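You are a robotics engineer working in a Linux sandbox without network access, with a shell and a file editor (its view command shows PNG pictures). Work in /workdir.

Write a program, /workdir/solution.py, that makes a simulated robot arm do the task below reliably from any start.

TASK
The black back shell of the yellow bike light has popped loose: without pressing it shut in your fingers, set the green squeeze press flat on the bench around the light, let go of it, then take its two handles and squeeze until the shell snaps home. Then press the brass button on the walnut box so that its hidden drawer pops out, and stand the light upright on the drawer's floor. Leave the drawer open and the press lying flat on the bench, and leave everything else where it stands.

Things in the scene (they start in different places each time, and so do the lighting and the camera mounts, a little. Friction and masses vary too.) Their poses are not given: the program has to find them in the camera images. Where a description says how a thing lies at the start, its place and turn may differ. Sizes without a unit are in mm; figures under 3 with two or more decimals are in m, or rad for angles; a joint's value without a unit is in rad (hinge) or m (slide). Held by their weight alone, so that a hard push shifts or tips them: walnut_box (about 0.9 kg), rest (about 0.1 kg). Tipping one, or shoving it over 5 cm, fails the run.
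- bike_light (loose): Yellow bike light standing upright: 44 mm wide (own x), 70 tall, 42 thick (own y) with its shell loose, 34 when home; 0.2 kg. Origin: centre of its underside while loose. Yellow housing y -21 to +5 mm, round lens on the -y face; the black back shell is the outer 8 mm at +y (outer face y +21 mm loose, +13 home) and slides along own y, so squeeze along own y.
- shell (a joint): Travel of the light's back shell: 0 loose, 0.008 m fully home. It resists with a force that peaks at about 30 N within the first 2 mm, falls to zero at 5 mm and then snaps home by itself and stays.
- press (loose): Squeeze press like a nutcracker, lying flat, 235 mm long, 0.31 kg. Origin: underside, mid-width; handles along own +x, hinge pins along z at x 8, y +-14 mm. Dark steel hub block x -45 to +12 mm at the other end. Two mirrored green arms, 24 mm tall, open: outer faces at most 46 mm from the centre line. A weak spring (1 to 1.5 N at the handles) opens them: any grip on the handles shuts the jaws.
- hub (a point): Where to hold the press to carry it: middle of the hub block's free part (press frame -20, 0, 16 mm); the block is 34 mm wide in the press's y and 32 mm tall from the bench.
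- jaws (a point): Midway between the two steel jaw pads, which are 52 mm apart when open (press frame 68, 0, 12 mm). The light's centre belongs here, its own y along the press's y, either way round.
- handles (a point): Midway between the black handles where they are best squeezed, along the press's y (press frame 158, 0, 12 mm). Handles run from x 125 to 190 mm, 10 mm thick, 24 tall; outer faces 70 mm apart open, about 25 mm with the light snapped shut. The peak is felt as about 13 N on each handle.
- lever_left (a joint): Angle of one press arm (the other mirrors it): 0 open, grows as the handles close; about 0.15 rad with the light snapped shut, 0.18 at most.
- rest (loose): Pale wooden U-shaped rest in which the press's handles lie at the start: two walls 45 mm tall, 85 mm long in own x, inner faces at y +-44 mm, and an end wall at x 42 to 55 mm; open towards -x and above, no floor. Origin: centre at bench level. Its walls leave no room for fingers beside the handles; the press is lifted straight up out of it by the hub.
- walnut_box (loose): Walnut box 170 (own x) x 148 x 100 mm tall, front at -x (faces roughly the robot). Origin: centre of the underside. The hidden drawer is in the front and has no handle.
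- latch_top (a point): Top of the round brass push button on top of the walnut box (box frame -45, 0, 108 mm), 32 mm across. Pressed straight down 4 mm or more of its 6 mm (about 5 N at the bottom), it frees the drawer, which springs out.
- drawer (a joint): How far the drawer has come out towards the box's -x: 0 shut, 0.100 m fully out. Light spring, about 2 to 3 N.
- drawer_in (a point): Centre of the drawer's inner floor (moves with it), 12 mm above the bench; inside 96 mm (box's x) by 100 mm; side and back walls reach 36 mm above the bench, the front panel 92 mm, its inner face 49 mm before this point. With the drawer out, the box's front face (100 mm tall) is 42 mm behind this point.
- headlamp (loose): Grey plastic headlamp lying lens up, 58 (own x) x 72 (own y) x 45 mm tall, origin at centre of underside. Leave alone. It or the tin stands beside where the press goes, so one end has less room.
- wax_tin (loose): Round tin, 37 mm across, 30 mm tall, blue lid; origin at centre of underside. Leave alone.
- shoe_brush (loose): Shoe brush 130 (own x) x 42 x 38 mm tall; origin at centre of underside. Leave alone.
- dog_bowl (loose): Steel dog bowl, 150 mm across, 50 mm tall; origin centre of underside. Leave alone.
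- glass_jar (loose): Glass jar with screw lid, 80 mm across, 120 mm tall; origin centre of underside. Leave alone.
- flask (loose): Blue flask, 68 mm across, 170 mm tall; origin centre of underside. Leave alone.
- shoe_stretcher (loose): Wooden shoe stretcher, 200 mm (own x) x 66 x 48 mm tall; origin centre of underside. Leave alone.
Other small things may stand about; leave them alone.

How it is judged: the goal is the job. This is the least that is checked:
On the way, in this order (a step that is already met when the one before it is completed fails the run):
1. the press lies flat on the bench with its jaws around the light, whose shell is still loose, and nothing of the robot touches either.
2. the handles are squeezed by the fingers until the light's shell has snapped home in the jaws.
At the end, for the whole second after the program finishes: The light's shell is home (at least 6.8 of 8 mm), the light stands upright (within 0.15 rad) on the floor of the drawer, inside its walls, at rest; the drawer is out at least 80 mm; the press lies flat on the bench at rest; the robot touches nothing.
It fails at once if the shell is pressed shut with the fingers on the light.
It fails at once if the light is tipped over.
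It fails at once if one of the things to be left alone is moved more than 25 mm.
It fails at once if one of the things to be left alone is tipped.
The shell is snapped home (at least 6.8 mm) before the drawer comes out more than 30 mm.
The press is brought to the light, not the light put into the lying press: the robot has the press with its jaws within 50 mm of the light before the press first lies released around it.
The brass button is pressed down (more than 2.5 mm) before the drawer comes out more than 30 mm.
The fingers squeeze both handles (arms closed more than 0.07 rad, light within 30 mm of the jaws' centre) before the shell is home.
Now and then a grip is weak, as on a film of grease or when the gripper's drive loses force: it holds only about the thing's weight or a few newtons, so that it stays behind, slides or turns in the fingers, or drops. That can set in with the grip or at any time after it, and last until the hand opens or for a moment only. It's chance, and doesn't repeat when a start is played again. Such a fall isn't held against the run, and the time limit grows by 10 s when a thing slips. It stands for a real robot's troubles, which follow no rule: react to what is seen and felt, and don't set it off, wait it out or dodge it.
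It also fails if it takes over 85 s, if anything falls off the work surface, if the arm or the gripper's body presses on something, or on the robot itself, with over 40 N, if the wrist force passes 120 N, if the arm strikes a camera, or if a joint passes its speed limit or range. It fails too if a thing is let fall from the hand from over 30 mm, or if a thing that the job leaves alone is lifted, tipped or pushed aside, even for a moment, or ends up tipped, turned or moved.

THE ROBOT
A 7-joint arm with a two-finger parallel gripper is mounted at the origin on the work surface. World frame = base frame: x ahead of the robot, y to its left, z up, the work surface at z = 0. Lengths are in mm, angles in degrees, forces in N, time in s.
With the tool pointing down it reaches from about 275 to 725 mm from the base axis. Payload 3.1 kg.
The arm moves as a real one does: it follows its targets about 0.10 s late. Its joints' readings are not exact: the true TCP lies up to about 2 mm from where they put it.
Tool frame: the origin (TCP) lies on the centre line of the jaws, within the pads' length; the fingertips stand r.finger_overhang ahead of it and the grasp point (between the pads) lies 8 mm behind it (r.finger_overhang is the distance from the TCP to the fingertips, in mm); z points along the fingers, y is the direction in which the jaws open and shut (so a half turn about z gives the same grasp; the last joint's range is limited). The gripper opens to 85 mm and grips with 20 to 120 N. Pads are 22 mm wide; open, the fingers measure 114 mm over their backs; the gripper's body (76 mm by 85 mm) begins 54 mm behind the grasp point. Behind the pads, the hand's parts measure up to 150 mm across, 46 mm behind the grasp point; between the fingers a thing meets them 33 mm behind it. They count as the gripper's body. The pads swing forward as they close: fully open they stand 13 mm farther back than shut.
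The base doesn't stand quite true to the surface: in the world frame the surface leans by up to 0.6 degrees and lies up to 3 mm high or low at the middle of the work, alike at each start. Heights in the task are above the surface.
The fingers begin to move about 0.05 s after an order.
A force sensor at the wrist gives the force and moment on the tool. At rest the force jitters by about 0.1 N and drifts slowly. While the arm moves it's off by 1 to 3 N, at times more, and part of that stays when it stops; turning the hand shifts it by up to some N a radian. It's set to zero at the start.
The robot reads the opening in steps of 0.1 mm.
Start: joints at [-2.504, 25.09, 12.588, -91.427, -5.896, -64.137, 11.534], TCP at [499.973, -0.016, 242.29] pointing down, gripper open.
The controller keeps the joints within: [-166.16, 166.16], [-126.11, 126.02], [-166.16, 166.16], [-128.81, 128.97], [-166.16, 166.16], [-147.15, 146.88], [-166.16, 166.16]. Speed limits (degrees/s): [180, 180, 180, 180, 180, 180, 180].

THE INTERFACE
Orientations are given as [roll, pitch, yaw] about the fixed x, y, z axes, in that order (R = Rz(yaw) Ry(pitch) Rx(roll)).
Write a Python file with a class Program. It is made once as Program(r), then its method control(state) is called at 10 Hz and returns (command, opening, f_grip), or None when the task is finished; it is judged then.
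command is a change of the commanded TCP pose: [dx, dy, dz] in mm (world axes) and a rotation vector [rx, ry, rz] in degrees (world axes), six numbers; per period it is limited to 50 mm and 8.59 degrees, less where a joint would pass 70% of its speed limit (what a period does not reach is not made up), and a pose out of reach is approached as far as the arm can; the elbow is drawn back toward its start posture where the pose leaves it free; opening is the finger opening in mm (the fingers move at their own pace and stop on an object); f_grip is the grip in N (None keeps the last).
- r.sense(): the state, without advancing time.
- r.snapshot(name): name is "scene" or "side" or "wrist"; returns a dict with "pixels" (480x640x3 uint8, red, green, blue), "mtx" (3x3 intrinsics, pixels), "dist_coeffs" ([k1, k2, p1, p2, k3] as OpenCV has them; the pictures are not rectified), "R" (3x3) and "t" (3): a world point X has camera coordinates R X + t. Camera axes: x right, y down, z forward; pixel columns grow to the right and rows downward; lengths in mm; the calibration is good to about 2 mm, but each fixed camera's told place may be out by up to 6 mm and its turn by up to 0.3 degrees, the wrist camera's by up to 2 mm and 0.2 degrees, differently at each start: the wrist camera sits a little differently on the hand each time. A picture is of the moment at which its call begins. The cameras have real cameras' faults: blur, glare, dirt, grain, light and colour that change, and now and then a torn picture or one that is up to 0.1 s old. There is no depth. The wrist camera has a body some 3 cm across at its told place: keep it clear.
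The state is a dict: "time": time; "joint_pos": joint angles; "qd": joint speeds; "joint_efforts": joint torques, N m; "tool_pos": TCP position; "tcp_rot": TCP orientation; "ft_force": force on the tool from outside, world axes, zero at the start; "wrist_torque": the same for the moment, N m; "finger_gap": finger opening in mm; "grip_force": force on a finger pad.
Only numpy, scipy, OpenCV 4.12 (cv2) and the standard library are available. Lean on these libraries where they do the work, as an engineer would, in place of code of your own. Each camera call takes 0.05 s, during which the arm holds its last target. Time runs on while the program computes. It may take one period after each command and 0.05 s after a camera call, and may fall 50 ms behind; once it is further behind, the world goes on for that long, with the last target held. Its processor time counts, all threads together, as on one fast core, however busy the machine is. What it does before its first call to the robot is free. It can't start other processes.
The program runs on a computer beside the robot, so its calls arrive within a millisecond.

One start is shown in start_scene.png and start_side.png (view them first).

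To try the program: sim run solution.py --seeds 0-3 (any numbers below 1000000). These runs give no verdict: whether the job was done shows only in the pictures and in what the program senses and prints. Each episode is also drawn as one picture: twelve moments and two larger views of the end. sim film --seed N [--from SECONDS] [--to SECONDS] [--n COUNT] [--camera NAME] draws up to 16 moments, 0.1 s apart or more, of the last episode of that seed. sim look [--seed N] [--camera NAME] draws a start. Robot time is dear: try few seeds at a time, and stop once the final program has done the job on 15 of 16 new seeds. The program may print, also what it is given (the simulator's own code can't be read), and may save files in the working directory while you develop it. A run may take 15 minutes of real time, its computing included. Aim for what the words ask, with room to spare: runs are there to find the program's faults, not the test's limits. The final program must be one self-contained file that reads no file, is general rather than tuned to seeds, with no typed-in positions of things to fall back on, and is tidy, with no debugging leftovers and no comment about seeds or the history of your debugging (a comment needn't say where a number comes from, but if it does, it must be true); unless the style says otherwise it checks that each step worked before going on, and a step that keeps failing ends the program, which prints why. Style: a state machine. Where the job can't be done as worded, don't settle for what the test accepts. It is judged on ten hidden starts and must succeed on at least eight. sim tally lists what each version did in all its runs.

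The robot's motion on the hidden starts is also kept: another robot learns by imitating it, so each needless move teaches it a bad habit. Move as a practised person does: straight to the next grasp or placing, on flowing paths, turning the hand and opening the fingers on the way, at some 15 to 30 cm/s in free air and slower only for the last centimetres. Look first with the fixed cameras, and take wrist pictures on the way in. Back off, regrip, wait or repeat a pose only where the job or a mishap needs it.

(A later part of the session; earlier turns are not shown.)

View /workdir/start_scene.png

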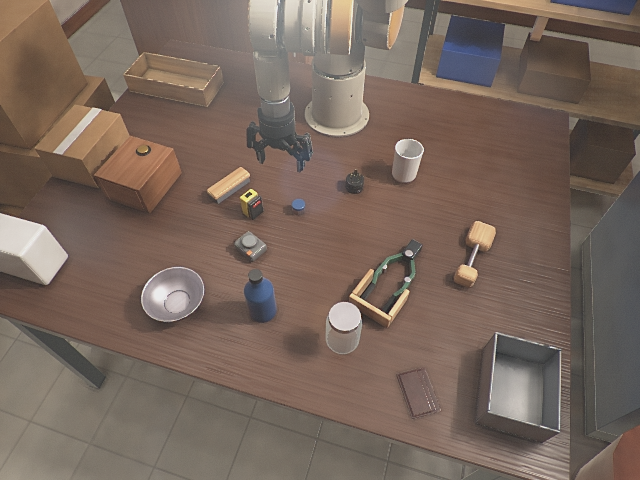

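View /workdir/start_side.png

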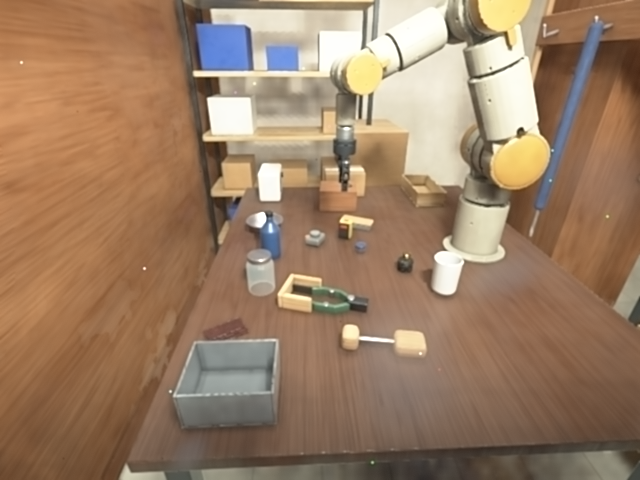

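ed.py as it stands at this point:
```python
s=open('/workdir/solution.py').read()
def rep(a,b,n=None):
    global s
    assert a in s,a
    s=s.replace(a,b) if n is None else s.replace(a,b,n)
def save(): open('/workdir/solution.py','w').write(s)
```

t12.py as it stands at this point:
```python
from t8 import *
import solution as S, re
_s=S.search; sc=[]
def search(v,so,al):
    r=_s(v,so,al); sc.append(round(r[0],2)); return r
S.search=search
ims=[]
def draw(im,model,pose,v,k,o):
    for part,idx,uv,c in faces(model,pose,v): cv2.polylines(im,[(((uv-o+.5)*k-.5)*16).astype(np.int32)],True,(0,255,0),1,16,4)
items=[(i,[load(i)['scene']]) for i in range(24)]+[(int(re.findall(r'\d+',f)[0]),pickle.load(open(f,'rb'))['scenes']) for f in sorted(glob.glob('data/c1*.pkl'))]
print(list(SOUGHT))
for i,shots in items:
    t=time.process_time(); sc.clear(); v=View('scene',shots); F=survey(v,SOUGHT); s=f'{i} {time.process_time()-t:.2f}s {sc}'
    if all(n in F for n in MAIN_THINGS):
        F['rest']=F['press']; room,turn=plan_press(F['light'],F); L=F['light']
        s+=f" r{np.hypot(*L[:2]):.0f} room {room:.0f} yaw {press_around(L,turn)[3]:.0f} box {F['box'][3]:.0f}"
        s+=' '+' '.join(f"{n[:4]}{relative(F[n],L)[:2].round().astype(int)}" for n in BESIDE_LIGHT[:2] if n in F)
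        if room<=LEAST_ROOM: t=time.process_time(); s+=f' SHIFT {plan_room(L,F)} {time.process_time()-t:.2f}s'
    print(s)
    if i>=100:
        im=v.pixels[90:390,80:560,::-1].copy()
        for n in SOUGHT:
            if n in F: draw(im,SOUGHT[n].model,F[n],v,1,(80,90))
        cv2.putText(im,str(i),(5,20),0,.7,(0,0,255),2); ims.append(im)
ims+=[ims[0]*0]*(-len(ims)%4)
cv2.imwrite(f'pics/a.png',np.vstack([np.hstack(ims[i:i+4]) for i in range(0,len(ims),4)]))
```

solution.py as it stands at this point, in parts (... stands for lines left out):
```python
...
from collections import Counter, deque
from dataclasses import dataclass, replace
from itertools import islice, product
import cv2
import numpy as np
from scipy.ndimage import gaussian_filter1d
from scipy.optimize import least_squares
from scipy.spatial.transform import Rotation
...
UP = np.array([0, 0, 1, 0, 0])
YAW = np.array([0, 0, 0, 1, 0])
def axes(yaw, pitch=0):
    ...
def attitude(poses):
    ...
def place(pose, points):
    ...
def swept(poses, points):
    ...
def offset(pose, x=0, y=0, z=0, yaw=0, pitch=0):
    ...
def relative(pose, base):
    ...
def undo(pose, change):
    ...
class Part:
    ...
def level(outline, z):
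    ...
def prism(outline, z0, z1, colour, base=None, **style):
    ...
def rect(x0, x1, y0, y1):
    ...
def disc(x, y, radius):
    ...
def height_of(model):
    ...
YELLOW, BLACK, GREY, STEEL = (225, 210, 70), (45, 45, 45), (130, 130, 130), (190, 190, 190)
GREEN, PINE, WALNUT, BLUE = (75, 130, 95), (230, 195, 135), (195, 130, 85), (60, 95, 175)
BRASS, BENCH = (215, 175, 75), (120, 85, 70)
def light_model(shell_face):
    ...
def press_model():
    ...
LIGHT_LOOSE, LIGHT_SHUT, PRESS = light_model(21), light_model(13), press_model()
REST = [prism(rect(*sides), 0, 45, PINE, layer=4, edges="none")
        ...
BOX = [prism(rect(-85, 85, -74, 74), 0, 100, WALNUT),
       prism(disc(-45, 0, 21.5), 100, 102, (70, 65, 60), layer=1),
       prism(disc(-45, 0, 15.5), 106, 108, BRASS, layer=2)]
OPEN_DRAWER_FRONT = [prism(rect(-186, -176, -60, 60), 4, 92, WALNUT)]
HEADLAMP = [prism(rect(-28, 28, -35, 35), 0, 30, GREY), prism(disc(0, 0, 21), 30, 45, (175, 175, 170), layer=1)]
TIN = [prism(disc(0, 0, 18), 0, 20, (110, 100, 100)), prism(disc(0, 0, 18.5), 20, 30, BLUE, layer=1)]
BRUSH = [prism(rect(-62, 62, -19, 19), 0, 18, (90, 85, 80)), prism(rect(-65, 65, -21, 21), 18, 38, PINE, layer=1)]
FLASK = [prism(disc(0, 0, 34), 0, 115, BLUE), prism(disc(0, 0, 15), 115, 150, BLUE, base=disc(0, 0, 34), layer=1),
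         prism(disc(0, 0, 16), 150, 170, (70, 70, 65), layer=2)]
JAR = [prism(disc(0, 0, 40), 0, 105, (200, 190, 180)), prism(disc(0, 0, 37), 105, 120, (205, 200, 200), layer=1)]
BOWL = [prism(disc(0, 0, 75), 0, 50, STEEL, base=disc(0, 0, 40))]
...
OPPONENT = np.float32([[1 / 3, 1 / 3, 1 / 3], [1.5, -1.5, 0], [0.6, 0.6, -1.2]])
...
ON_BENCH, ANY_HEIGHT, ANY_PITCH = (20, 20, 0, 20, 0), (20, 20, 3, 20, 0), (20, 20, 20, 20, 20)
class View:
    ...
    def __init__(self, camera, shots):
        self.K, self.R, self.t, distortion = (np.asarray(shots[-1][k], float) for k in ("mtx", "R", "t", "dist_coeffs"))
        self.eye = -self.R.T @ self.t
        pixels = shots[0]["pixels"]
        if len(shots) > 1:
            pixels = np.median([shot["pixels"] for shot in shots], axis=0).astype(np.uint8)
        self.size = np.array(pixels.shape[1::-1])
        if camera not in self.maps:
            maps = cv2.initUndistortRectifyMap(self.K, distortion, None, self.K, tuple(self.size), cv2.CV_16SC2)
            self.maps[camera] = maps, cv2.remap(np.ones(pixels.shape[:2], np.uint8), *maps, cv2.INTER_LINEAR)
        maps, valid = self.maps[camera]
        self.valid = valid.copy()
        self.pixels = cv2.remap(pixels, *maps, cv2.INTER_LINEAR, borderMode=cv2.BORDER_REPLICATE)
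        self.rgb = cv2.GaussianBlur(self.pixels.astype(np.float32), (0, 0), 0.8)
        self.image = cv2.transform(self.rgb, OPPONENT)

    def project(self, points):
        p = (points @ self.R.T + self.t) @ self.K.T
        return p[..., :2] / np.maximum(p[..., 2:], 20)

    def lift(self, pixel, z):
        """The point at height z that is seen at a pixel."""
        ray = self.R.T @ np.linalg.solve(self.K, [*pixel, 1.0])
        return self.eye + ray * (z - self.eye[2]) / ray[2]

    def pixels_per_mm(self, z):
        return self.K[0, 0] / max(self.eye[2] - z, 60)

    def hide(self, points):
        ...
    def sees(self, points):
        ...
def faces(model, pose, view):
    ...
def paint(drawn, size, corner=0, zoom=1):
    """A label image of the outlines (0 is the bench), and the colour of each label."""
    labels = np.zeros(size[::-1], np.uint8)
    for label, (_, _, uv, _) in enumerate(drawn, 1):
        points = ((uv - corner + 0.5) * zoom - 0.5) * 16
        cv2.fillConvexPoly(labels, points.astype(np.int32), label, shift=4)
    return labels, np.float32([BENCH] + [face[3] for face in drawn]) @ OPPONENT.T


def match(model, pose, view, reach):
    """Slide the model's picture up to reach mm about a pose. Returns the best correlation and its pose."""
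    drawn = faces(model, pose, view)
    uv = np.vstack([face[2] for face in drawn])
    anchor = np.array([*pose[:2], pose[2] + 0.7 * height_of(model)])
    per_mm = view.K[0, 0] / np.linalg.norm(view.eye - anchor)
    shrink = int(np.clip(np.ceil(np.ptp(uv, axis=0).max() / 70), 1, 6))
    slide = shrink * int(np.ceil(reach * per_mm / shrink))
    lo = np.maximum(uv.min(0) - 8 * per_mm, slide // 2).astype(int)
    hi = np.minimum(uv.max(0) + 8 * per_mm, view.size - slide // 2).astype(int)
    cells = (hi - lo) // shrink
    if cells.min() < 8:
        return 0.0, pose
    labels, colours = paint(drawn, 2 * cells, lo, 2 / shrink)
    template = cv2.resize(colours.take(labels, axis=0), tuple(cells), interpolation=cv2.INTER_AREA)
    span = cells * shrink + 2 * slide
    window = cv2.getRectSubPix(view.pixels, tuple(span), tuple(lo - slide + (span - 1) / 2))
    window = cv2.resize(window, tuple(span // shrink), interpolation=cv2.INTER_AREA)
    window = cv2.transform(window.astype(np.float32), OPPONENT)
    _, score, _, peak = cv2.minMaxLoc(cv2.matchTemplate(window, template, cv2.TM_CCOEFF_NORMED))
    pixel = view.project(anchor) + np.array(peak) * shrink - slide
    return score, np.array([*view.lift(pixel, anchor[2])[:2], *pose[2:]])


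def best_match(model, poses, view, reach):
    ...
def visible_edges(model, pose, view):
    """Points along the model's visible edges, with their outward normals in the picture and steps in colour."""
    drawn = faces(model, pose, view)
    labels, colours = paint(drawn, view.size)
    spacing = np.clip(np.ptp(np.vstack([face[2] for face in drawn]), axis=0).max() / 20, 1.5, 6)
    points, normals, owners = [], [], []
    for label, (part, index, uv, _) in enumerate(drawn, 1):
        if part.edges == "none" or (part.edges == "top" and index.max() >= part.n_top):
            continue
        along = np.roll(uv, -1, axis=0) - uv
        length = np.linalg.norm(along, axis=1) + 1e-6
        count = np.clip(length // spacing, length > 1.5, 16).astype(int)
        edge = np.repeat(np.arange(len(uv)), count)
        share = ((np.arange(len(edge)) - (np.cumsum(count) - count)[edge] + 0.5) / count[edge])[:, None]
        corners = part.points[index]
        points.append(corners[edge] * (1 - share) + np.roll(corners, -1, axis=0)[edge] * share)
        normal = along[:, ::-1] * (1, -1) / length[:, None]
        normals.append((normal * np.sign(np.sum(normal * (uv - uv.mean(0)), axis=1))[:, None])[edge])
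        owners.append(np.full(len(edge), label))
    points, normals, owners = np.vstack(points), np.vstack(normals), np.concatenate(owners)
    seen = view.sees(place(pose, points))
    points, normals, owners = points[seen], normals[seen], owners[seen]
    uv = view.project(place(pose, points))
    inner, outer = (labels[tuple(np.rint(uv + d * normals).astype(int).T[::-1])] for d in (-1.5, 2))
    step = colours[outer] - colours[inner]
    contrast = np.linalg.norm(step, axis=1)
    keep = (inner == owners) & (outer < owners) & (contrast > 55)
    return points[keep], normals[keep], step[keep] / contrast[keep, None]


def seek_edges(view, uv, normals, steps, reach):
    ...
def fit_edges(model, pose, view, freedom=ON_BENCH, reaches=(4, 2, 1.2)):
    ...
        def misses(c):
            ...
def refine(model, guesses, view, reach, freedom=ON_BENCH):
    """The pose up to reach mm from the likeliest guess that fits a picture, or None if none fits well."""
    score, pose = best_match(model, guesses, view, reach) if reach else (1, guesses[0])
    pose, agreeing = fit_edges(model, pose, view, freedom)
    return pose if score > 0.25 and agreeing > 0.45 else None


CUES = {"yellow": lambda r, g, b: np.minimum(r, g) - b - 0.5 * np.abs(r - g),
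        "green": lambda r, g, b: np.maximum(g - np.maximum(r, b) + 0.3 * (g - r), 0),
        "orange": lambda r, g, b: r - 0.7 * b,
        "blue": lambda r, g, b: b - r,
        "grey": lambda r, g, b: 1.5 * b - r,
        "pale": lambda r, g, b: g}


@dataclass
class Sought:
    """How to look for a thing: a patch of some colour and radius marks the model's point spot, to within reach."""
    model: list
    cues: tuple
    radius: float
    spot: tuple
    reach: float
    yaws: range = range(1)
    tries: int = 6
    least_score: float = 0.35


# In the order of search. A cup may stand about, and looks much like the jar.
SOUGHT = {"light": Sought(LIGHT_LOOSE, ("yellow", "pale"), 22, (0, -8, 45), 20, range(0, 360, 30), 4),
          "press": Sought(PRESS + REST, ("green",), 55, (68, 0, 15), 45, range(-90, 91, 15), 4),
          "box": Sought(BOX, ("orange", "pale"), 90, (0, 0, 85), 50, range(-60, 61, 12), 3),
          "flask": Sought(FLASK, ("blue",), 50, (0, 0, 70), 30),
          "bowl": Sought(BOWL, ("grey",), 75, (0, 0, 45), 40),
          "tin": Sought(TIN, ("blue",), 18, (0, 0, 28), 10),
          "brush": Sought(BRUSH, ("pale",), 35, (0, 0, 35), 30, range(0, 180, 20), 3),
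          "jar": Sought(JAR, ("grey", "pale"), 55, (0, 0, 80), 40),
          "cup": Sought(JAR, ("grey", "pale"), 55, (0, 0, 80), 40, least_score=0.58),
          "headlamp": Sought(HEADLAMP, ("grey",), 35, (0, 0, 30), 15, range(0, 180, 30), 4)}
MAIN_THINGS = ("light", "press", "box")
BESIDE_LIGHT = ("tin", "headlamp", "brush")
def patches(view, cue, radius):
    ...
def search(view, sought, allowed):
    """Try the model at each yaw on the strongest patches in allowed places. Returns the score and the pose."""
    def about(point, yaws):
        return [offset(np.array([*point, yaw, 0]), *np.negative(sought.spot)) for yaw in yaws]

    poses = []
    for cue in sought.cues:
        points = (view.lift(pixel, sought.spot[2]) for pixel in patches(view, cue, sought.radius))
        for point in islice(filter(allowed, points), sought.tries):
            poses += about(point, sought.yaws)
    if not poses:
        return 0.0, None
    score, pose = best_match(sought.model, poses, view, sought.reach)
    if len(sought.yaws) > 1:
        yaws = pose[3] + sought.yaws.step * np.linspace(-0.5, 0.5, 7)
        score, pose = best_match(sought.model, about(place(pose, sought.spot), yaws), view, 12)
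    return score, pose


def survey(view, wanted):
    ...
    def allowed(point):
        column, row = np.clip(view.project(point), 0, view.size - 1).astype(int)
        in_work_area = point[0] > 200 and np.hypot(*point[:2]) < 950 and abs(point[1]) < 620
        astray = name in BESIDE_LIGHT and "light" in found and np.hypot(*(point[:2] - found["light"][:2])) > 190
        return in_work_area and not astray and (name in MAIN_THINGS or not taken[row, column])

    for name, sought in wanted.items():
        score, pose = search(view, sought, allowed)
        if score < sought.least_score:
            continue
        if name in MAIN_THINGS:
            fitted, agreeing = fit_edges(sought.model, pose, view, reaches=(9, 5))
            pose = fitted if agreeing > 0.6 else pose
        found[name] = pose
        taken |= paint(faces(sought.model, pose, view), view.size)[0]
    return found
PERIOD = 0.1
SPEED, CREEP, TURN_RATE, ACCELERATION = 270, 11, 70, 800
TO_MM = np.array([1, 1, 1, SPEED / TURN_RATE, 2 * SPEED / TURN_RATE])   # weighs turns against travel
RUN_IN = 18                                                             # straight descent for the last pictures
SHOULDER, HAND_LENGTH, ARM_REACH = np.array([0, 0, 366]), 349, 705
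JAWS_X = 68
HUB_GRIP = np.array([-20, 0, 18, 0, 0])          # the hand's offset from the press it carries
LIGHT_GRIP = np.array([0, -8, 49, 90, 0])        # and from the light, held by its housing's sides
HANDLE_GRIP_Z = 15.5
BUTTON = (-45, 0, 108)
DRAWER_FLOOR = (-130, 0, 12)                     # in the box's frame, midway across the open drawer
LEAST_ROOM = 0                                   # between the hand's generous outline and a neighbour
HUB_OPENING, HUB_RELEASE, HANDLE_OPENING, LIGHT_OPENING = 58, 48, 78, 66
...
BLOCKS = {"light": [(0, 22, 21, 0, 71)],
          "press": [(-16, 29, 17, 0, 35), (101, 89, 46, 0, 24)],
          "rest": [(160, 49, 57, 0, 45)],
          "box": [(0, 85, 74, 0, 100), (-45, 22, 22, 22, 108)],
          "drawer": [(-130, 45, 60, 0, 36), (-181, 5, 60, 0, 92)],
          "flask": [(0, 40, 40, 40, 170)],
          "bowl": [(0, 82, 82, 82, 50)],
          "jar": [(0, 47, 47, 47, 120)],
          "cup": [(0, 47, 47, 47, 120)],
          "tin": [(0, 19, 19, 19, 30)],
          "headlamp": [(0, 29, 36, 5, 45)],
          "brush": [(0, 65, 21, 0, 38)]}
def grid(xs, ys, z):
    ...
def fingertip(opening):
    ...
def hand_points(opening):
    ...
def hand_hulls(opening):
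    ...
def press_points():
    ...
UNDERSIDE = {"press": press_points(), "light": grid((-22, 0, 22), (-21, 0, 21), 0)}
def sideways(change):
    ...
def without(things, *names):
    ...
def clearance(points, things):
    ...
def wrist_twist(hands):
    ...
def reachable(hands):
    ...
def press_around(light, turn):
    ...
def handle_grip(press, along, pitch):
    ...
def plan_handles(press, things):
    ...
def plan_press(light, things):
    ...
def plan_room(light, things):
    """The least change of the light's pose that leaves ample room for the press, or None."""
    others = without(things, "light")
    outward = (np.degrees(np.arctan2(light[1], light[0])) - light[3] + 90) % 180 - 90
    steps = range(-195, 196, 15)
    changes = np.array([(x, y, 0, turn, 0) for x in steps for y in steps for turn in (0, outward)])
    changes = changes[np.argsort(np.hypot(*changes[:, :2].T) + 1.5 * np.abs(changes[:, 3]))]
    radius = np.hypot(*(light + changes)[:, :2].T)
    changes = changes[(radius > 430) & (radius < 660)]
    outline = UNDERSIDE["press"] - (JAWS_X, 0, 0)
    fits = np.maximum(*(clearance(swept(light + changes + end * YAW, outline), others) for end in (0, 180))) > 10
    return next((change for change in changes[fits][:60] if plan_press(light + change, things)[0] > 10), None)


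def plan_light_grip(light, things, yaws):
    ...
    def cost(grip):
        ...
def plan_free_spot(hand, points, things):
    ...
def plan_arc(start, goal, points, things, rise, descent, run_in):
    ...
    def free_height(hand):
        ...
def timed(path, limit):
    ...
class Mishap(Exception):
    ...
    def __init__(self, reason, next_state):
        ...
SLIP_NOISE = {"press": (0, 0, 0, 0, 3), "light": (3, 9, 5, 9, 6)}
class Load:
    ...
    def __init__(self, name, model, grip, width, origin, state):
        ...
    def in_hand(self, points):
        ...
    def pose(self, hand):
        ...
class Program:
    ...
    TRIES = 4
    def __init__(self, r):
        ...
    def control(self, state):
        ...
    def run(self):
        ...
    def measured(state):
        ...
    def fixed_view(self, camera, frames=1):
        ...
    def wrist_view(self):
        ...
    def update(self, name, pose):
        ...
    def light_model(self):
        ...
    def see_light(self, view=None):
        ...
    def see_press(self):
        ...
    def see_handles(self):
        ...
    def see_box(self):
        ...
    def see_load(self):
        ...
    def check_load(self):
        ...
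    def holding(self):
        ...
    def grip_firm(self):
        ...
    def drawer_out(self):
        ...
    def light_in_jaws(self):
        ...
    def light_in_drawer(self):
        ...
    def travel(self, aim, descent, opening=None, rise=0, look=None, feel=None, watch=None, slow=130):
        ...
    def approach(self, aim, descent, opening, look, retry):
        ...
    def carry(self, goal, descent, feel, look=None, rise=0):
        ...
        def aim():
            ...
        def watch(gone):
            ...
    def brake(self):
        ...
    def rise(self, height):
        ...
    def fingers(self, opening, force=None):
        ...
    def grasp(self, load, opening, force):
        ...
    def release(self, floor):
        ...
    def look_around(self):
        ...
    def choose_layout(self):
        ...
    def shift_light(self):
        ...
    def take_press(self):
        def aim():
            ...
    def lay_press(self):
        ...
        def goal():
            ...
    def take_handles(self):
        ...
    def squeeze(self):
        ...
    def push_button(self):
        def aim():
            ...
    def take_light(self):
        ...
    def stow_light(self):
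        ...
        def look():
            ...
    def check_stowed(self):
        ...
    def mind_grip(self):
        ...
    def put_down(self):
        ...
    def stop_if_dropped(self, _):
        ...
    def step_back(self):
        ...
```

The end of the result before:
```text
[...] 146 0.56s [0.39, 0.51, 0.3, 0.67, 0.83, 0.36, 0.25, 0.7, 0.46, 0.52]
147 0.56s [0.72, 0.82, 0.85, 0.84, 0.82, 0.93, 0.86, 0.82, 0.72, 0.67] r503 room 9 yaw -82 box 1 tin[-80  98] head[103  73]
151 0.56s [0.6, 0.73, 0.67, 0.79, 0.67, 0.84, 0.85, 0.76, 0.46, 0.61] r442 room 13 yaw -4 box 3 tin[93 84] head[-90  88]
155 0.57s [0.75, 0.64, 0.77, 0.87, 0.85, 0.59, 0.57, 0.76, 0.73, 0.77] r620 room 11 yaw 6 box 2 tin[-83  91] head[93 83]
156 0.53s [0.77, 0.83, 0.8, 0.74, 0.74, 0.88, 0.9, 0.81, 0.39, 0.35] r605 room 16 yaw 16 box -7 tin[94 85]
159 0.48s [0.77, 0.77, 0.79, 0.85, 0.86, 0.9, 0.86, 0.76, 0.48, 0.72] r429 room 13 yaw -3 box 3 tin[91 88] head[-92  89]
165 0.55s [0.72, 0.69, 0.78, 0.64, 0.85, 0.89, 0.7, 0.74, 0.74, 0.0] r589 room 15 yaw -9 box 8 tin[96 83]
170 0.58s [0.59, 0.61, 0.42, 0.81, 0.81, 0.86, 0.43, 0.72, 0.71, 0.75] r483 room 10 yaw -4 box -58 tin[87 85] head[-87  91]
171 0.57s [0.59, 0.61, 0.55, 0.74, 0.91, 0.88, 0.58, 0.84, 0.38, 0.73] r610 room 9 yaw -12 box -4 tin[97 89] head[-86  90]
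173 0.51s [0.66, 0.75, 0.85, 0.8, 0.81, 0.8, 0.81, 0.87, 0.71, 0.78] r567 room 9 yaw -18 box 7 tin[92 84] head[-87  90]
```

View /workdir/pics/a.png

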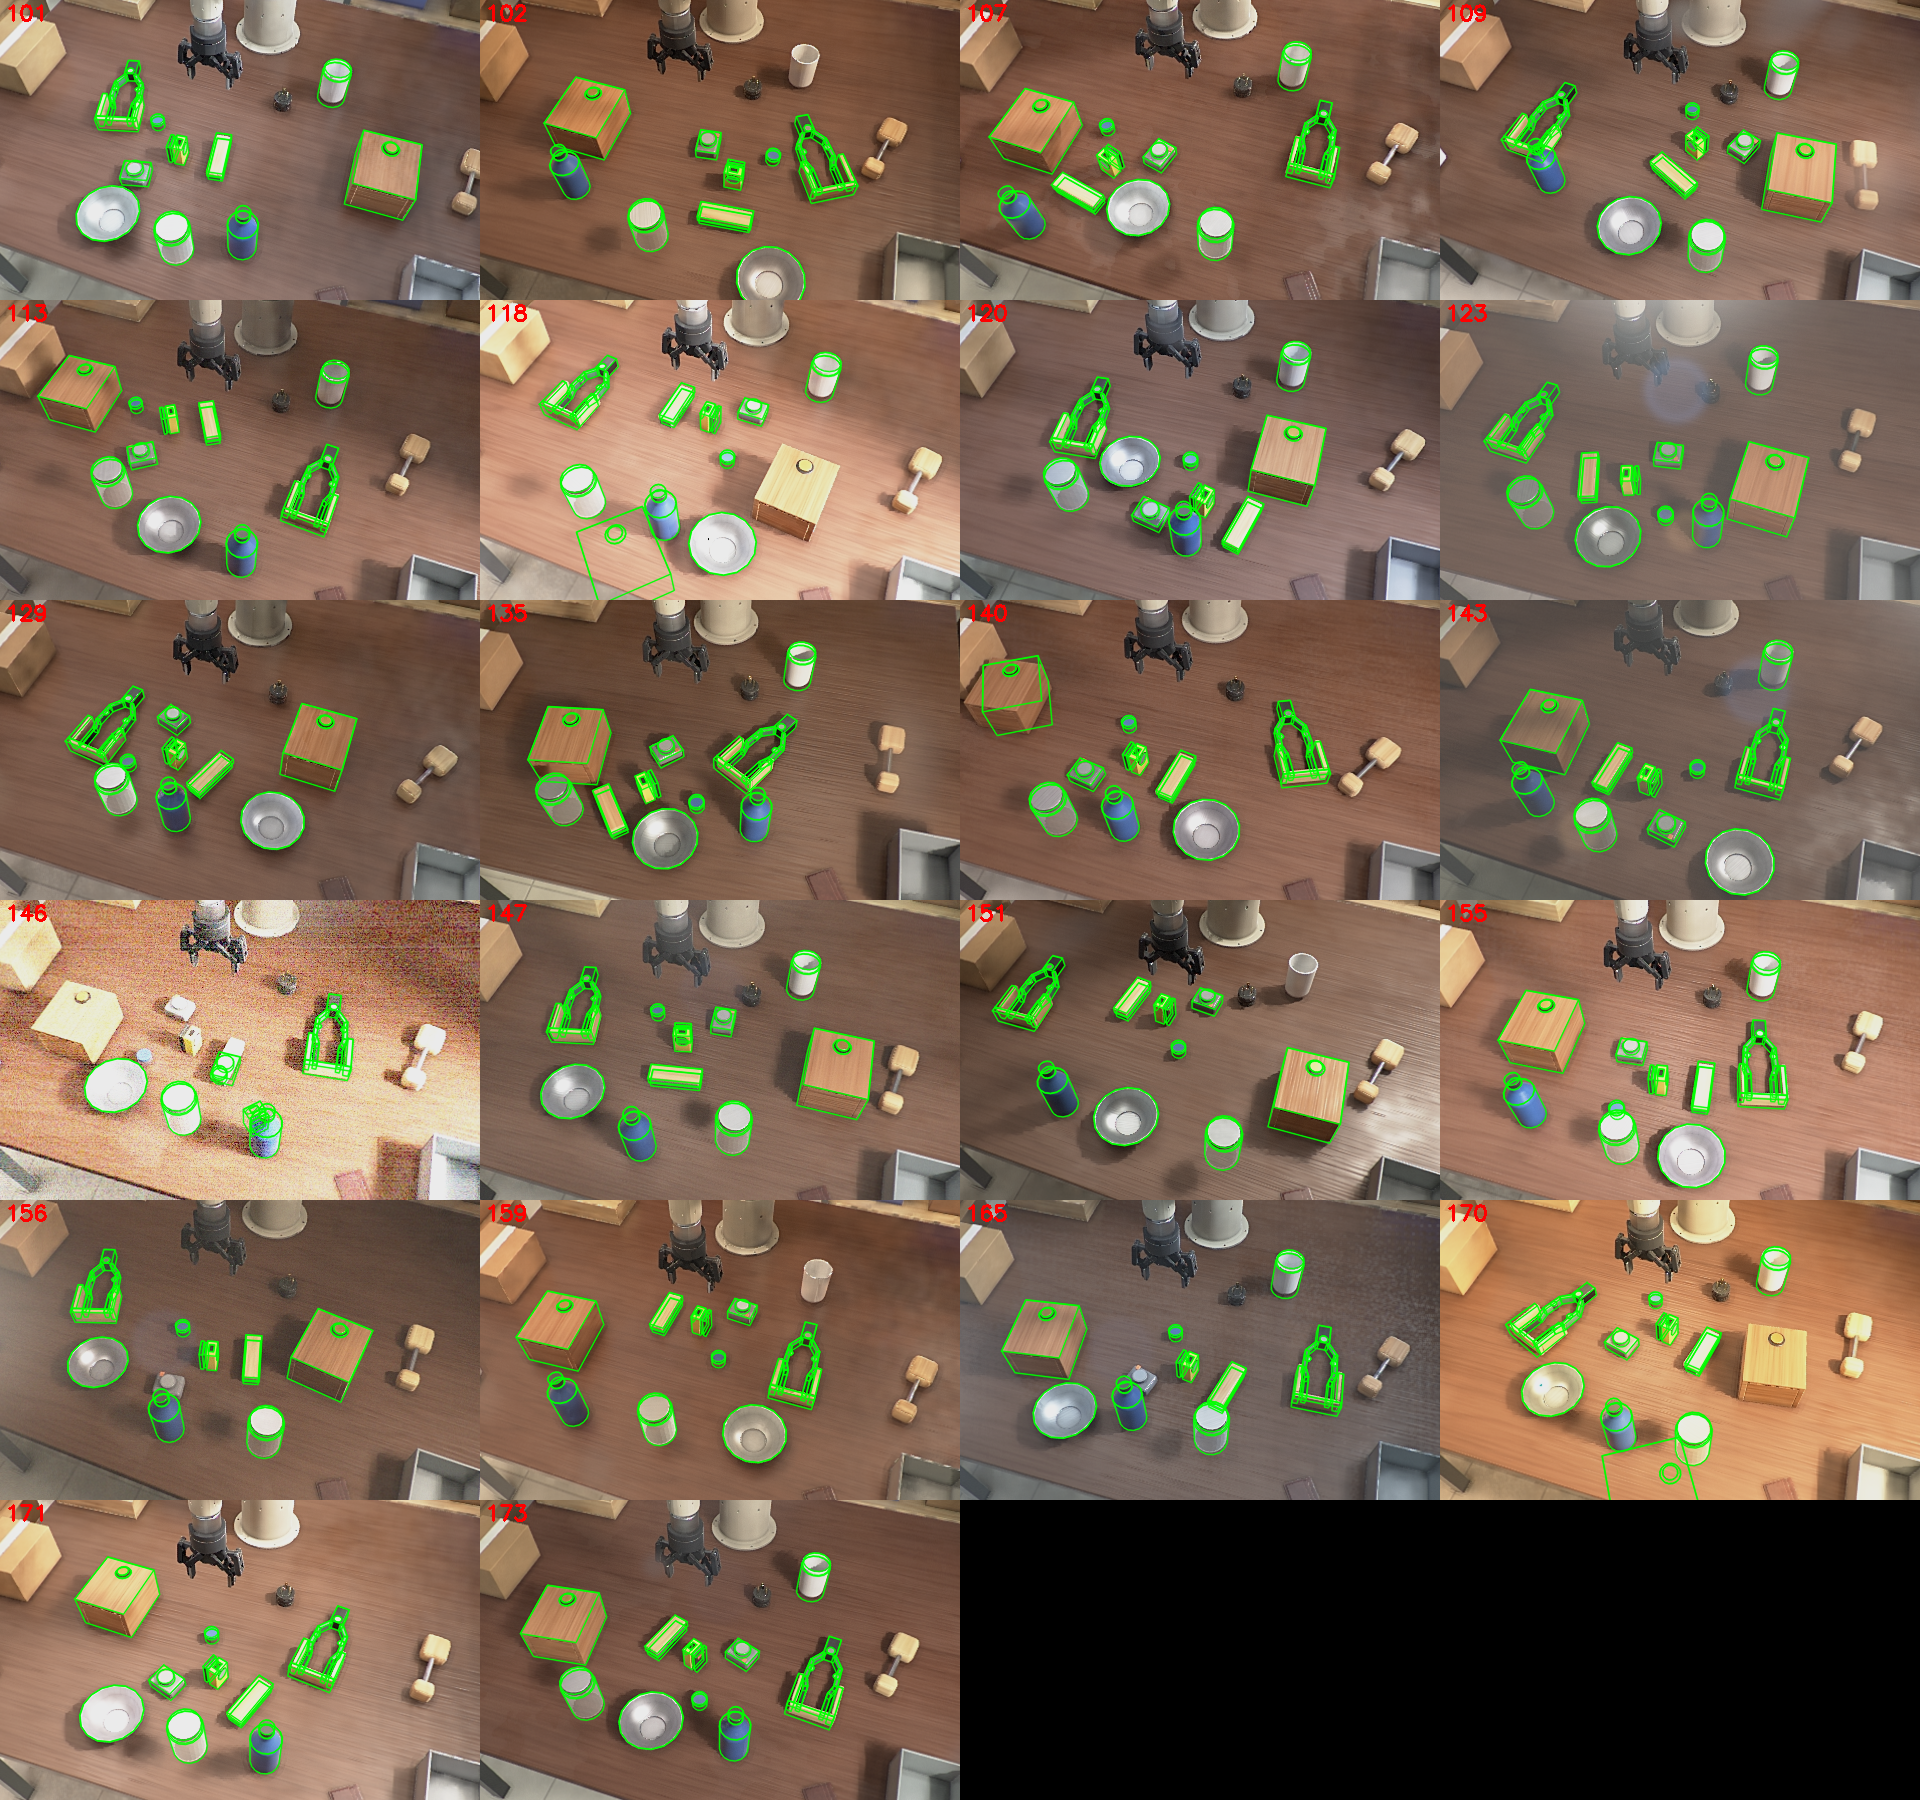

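```bash
cd /workdir; python3 - <<'E'
from ed import *
import ed
rep('''        self.image = cv2.transform(self.rgb, OPPONENT)
''','''        self.image = cv2.transform(self.rgb, OPPONENT)
        self.bench, self.gain = np.float32(BENCH), 1
        if camera == "scene":
            # The bench fills most of this view, so it shows how far bright colours are washed out.
            self.bench = np.median(self.rgb[100:380:4, 100:540:4], axis=(0, 1))
            self.gain = self.bench.mean() / np.mean(BENCH)

    def colours(self, drawn):
        """How the bench and each outline should look here."""
        rgb = np.minimum(self.gain * np.float32([face[3] for face in drawn]), 255)
        return np.vstack([self.bench, rgb]).astype(np.float32) @ OPPONENT.T

    def erase(self, mask):
        self.pixels[mask > 0] = self.rgb[mask > 0] = self.bench
''')
rep('''(0 is the bench), and the colour of each label."""''','''(0 is the bench)."""''')
rep('return labels, np.float32([BENCH] + [face[3] for face in drawn]) @ OPPONENT.T','return labels')
rep('labels, colours = paint(drawn, 2 * cells, lo, 2 / shrink)','labels, colours = paint(drawn, 2 * cells, lo, 2 / shrink), view.colours(drawn)')
rep('labels, colours = paint(drawn, view.size)','labels, colours = paint(drawn, view.size), view.colours(drawn)')
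rep('(contrast > 55)','(contrast > 55 * min(view.gain, 1))')
rep('''    score, pose = best_match(sought.model, poses, view, sought.reach)
    if len(sought.yaws) > 1:
        yaws = pose[3] + sought.yaws.step * np.linspace(-0.5, 0.5, 7)
        score, pose = best_match(sought.model, about(place(pose, sought.spot), yaws), view, 12)
    return score, pose
''','''    matches = sorted((match(sought.model, pose, view, sought.reach) for pose in poses), key=lambda found: -found[0])
    results = []
    for score, pose in matches[:sought.checks or 1]:
        if len(sought.yaws) > 1:
            yaws = pose[3] + sought.yaws.step * np.linspace(-0.5, 0.5, 5 if sought.checks else 7)
            score, pose = best_match(sought.model, about(place(pose, sought.spot), yaws), view, 12)
        if sought.checks:
            fitted, agreeing = fit_edges(sought.model, pose, view, reaches=(9, 5))
            score, pose = (score + agreeing) / 2, fitted if agreeing > 0.6 else pose
        results.append((score, pose))
        if score > 0.8:
            break
    return max(results, key=lambda found: found[0])
''')
rep('''    least_score: float = 0.35
''','''    checks: int = 0           # how many of the best matches may be tried against the picture's edges
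    least_score: float = 0.35
''')
rep('''("yellow", "pale"), 22, (0, -8, 45), 20, range(0, 360, 30), 4),''','''("yellow", "dark"), 22, (0, -8, 45), 22, range(0, 360, 30), 5, 4, 0.55),''')
rep('range(-90, 91, 15), 4),','range(-90, 91, 15), 4, 2, 0.45),')
rep('range(-60, 61, 12), 3),','range(-48, 49, 12), 4, 12, 0.5),')
rep('''        "pale": lambda r, g, b: g}''','''        "pale": lambda r, g, b: g,
        "dark": lambda r, g, b: -g}''')
rep('''        if score < sought.least_score:
            continue
        if name in MAIN_THINGS:
            fitted, agreeing = fit_edges(sought.model, pose, view, reaches=(9, 5))
            pose = fitted if agreeing > 0.6 else pose
        found[name] = pose
        taken |= paint(faces(sought.model, pose, view), view.size)[0]
''','''        if score > sought.least_score:
            found[name] = pose
            outline = paint(faces(sought.model, pose, view), view.size)
            taken |= outline
            if name not in MAIN_THINGS:
                view.erase(cv2.dilate(outline, np.ones((3, 3))))
''')
rep('''    steps = range(-195, 196, 15)
''','''    steps = sorted({*range(-90, 91, 15), *range(-270, 271, 30)})
''')
rep('''    outline = UNDERSIDE["press"] - (JAWS_X, 0, 0)
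    fits = np.maximum(*(clearance(swept(light + changes + end * YAW, outline), others) for end in (0, 180))) > 10
    return next((change for change in changes[fits][:60] if plan_press(light + change, things)[0] > 10), None)
''','''    outline = np.vstack([UNDERSIDE["press"], hand_points(HANDLE_OPENING)[:16] + (158, 0, HANDLE_GRIP_Z)])
    rooms = [clearance(swept(light + changes + end * YAW, outline - (JAWS_X, 0, 0)), others) for end in (0, 180)]
    changes = changes[np.maximum(*rooms) > 9]
    return next((change for change in changes[:200] if plan_press(light + change, things)[0] > 9), None)
''')
rep('self.pixels[mask > 0] = self.rgb[mask > 0] = self.bench','self.pixels[mask > 0] = self.rgb[mask > 0] = self.bench')
save()
E
sed -i 's/im=v.pixels\[90/im=View("scene",shots).pixels[90/; s/sc.append(round(r\[0\],2))/sc.append(round(float(r[0]),2))/' t12.py; OMP_NUM_THREADS=1 python3 t12.py
```

View /workdir/pics/a.png

```text
['light', 'press', 'box', 'flask', 'bowl', 'tin', 'brush', 'jar', 'cup', 'headlamp']
0 0.67s [0.87, 0.9, 0.82, 0.84, 0.75, 0.91, 0.87, 0.82, 0.7, 0.78] r578 room 13 yaw -15 box 7 tin[89 84] head[-86  90]
1 0.77s [0.81, 0.85, 0.8, 0.79, 0.89, 0.79, 0.76, 0.84, 0.51, 0.76] r635 room 6 yaw -4 box -5 tin[-92  91] head[95 87]
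2 0.65s [0.77, 0.8, 0.83, 0.77, 0.81, 0.89, 0.69, 0.83, 0.72, 0.75] r665 room 13 yaw 51 box -8 tin[84 94] head[-93  88]
3 0.68s [0.81, 0.87, 0.69, 0.77, 0.76, 0.91, 0.68, 0.82, 0.76, 0.76] r560 room 10 yaw -32 box 1 tin[-85  86] head[91 92]
4 0.55s [0.89, 0.73, 0.83, 0.83, 0.76, 0.91, 0.8, 0.78, 0.74, 0.78] r516 room 7 yaw 15 box -8 tin[96 88] head[-88  88]
5 0.57s [0.88, 0.85, 0.89, 0.79, 0.77, 0.87, 0.83, 0.53, 0.52, 0.71] r524 room 13 yaw 4 box -3 tin[-89  94] head[88 86]
6 0.63s [0.83, 0.68, 0.81, 0.81, 0.83, 0.85, 0.84, 0.82, 0.69, 0.72] r438 room 8 yaw 5 box 3 tin[93 90] head[-88  89]
7 0.62s [0.87, 0.86, 0.87, 0.85, 0.85, 0.89, 0.68, 0.82, 0.81, 0.78] r518 room 13 yaw 138 box -5 tin[-96  86] head[91 92]
8 0.74s [0.86, 0.87, 0.77, 0.75, 0.94, 0.87, 0.77, 0.88, 0.8, 0.81] r471 room 10 yaw 27 box 5 tin[-97  87] head[88 93]
9 0.63s [0.79, 0.89, 0.88, 0.83, 0.83, 0.87, 0.75, 0.83, 0.72, 0.74] r481 room 10 yaw -21 box 5 tin[98 79] head[-81  93]
10 0.61s [0.87, 0.76, 0.9, 0.8, 0.83, 0.9, 0.71, 0.81, 0.79, 0.8] r499 room 13 yaw -101 box -7 tin[92 86] head[-91  88]
11 0.71s [0.88, 0.81, 0.78, 0.78, 0.8, 0.88, 0.88, 0.84, 0.47, 0.69] r491 room 13 yaw 14 box -9 tin[93 90] head[-90  92]
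12 0.60s [0.88, 0.91, 0.87, 0.79, 0.84, 0.88, 0.87, 0.84, 0.71, 0.71] r688 room -24 yaw 7 box 5 tin[93 83] head[-83  94] SHIFT [-45. -15.   0.   0.   0.] 0.03s
13 0.57s [0.83, 0.81, 0.84, 0.85, 0.84, 0.92, 0.83, 0.82, 0.74, 0.74] r429 room 11 yaw -82 box 6 tin[-92  89] head[93 87]
14 0.57s [0.88, 0.9, 0.84, 0.82, 0.77, 0.85, 0.85, 0.82, 0.73, 0.73] r661 room -29 yaw 0 box 6 tin[-82  94] head[95 86] SHIFT [-45.  15.   0.   0.   0.] 0.05s
15 0.62s [0.84, 0.77, 0.83, 0.85, 0.78, 0.93, 0.76, 0.86, 0.75, 0.8] r557 room 4 yaw -26 box -9 tin[88 89] head[-85  85]
16 0.56s [0.89, 0.86, 0.86, 0.77, 0.66, 0.92, 0.83, 0.71, 0.67, 0.68] r645 room 3 yaw 27 box -4 tin[91 90] head[-97  84]
17 0.70s [0.83, 0.8, 0.7, 0.77, 0.77, 0.92, 0.79, 0.78, 0.76, 0.76] r474 room 4 yaw 2 box -3 tin[-87  91] head[94 85]
18 0.57s [0.9, 0.9, 0.85, 0.8, 0.76, 0.89, 0.71, 0.79, 0.68, 0.71] r650 room 4 yaw 2 box -7 tin[93 89] head[-88  88]
19 0.69s [0.83, 0.86, 0.78, 0.77, 0.81, 0.89, 0.8, 0.81, 0.74, 0.75] r622 room 7 yaw -2 box -7 tin[92 90] head[-92  89]
20 0.54s [0.81, 0.83, 0.89, 0.76, 0.59, 0.89, 0.84, 0.78, 0.66, 0.68] r494 room 10 yaw -19 box -8 tin[-86  90] head[93 91]
21 0.71s [0.86, 0.89, 0.78, 0.82, 0.86, 0.88, 0.86, 0.86, 0.74, 0.75] r477 room 11 yaw -14 box 0 tin[-84  93] head[91 83]
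22 0.73s [0.84, 0.76, 0.8, 0.69, 0.81, 0.89, 0.78, 0.73, 0.45, 0.7] r592 room 5 yaw 25 box 2 tin[88 88] head[-93  86]
23 0.59s [0.85, 0.77, 0.81, 0.78, 0.8, 0.86, 0.82, 0.8, 0.42, 0.71] r474 room 10 yaw -3 box -8 tin[97 83] head[-83  92]
101 0.60s [0.85, 0.83, 0.89, 0.78, 0.9, 0.9, 0.73, 0.83, 0.81, 0.78] r581 room 6 yaw 13 box 2 tin[93 89] head[-89  88]
102 0.51s [0.82, 0.85, 0.86, 0.82, 0.68, 0.87, 0.83, 0.8, 0.67, 0.66] r624 room 13 yaw 92 box -4 tin[87 90] head[-90  90]
107 0.58s [0.83, 0.8, 0.88, 0.85, 0.92, 0.88, 0.78, 0.85, 0.78, 0.79] r672 room -19 yaw -103 box -2 tin[-95  84] head[82 97] SHIFT [-45.    0.    0.  -81.6   0. ] 0.02s
109 0.72s [0.81, 0.78, 0.75, 0.75, 0.83, 0.88, 0.76, 0.83, 0.71, 0.71] r534 room 10 yaw 70 box 6 tin[  87 -108] head[ -98 -100]
113 0.70s [0.91, 0.72, 0.74, 0.73, 0.79, 0.9, 0.84, 0.76, 0.71, 0.78] r497 room 10 yaw 38 box 2 tin[93 88] head[-96  90]
118 0.78s [0.79, 0.85, 0.68, 0.76, 0.89, 0.84, 0.84, 0.84, 0.74, 0.81] r448 room 13 yaw -3 box -5 tin[93 89] head[-83  91]
120 0.78s [0.77, 0.84, 0.72, 0.66, 0.75, 0.86, 0.67, 0.8, 0.71, 0.78] r700 room -23 yaw -15 box -1 tin[92 90] head[-85  89] SHIFT [-75.   15.    0.   25.5   0. ] 0.06s
123 0.64s [0.91, 0.84, 0.93, 0.69, 0.63, 0.83, 0.87, 0.7, 0.67, 0.7] r640 room -44 yaw 8 box -5 tin[90 87] head[-87  93] SHIFT [-60. -15.   0.   0.   0.] 0.04s
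129 0.60s [0.83, 0.8, 0.84, 0.75, 0.92, 0.53, 0.81, 0.8, 0.34, 0.76] r601 room 5 yaw -15 box -3 tin[-81  95] head[101  81]
135 0.57s [0.88, 0.85, 0.89, 0.77, 0.69, 0.9, 0.88, 0.68, 0.65, 0.65] r686 room -47 yaw 41 box 9 tin[91 89] head[-89  88] SHIFT [-240.   30.    0.    0.    0.] 0.07s
140 0.72s [0.87, 0.85, 0.76, 0.85, 0.77, 0.91, 0.85, 0.86, 0.44, 0.77] r609 room 10 yaw -4 box 4 tin[98 82] head[-86  96]
143 0.77s [0.8, 0.7, 0.71, 0.75, 0.73, 0.88, 0.88, 0.81, 0.61, 0.66] r676 room 2 yaw -12 box 2 tin[-88  90] head[91 86]
146 0.81s [0.6, 0.75, 0.63, 0.67, 0.83, 0.81, 0.78, 0.81, 0.47, 0.76] r573 room 10 yaw -14 box -3 tin[-97  82] head[88 93]
147 0.61s [0.86, 0.92, 0.83, 0.84, 0.83, 0.93, 0.84, 0.82, 0.73, 0.72] r503 room 9 yaw -82 box 1 tin[-80  98] head[104  73]
151 0.76s [0.8, 0.87, 0.77, 0.78, 0.66, 0.84, 0.83, 0.76, 0.5, 0.63] r442 room 12 yaw -3 box 3 tin[95 82] head[-88  91]
155 0.61s [0.89, 0.82, 0.8, 0.87, 0.85, 0.59, 0.78, 0.76, 0.71, 0.77] r621 room 11 yaw 7 box 2 tin[-82  92] head[94 82]
156 0.72s [0.89, 0.92, 0.8, 0.73, 0.75, 0.88, 0.89, 0.82, 0.46, 0.62] r605 room 1 yaw 22 box -7 tin[94 85] head[-88  83]
159 0.53s [0.87, 0.79, 0.9, 0.85, 0.86, 0.89, 0.87, 0.75, 0.48, 0.72] r430 room 13 yaw -3 box 2 tin[91 88] head[-92  89]
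165 0.78s [0.83, 0.79, 0.78, 0.63, 0.83, 0.91, 0.65, 0.72, 0.69, 0.67] r589 room 10 yaw -5 box 8 tin[93 87] head[-81  92]
170 0.65s [0.79, 0.88, 0.84, 0.81, 0.8, 0.85, 0.81, 0.78, 0.74, 0.74] r483 room 10 yaw -4 box 8 tin[92 86] head[-86  92]
171 0.81s [0.77, 0.77, 0.76, 0.74, 0.91, 0.88, 0.8, 0.83, 0.39, 0.73] r609 room 6 yaw -13 box -4 tin[96 90] head[-86  87]
173 0.62s [0.8, 0.74, 0.92, 0.8, 0.81, 0.8, 0.81, 0.87, 0.72, 0.79] r567 room 10 yaw -17 box 7 tin[94 81] head[-84  92]
```

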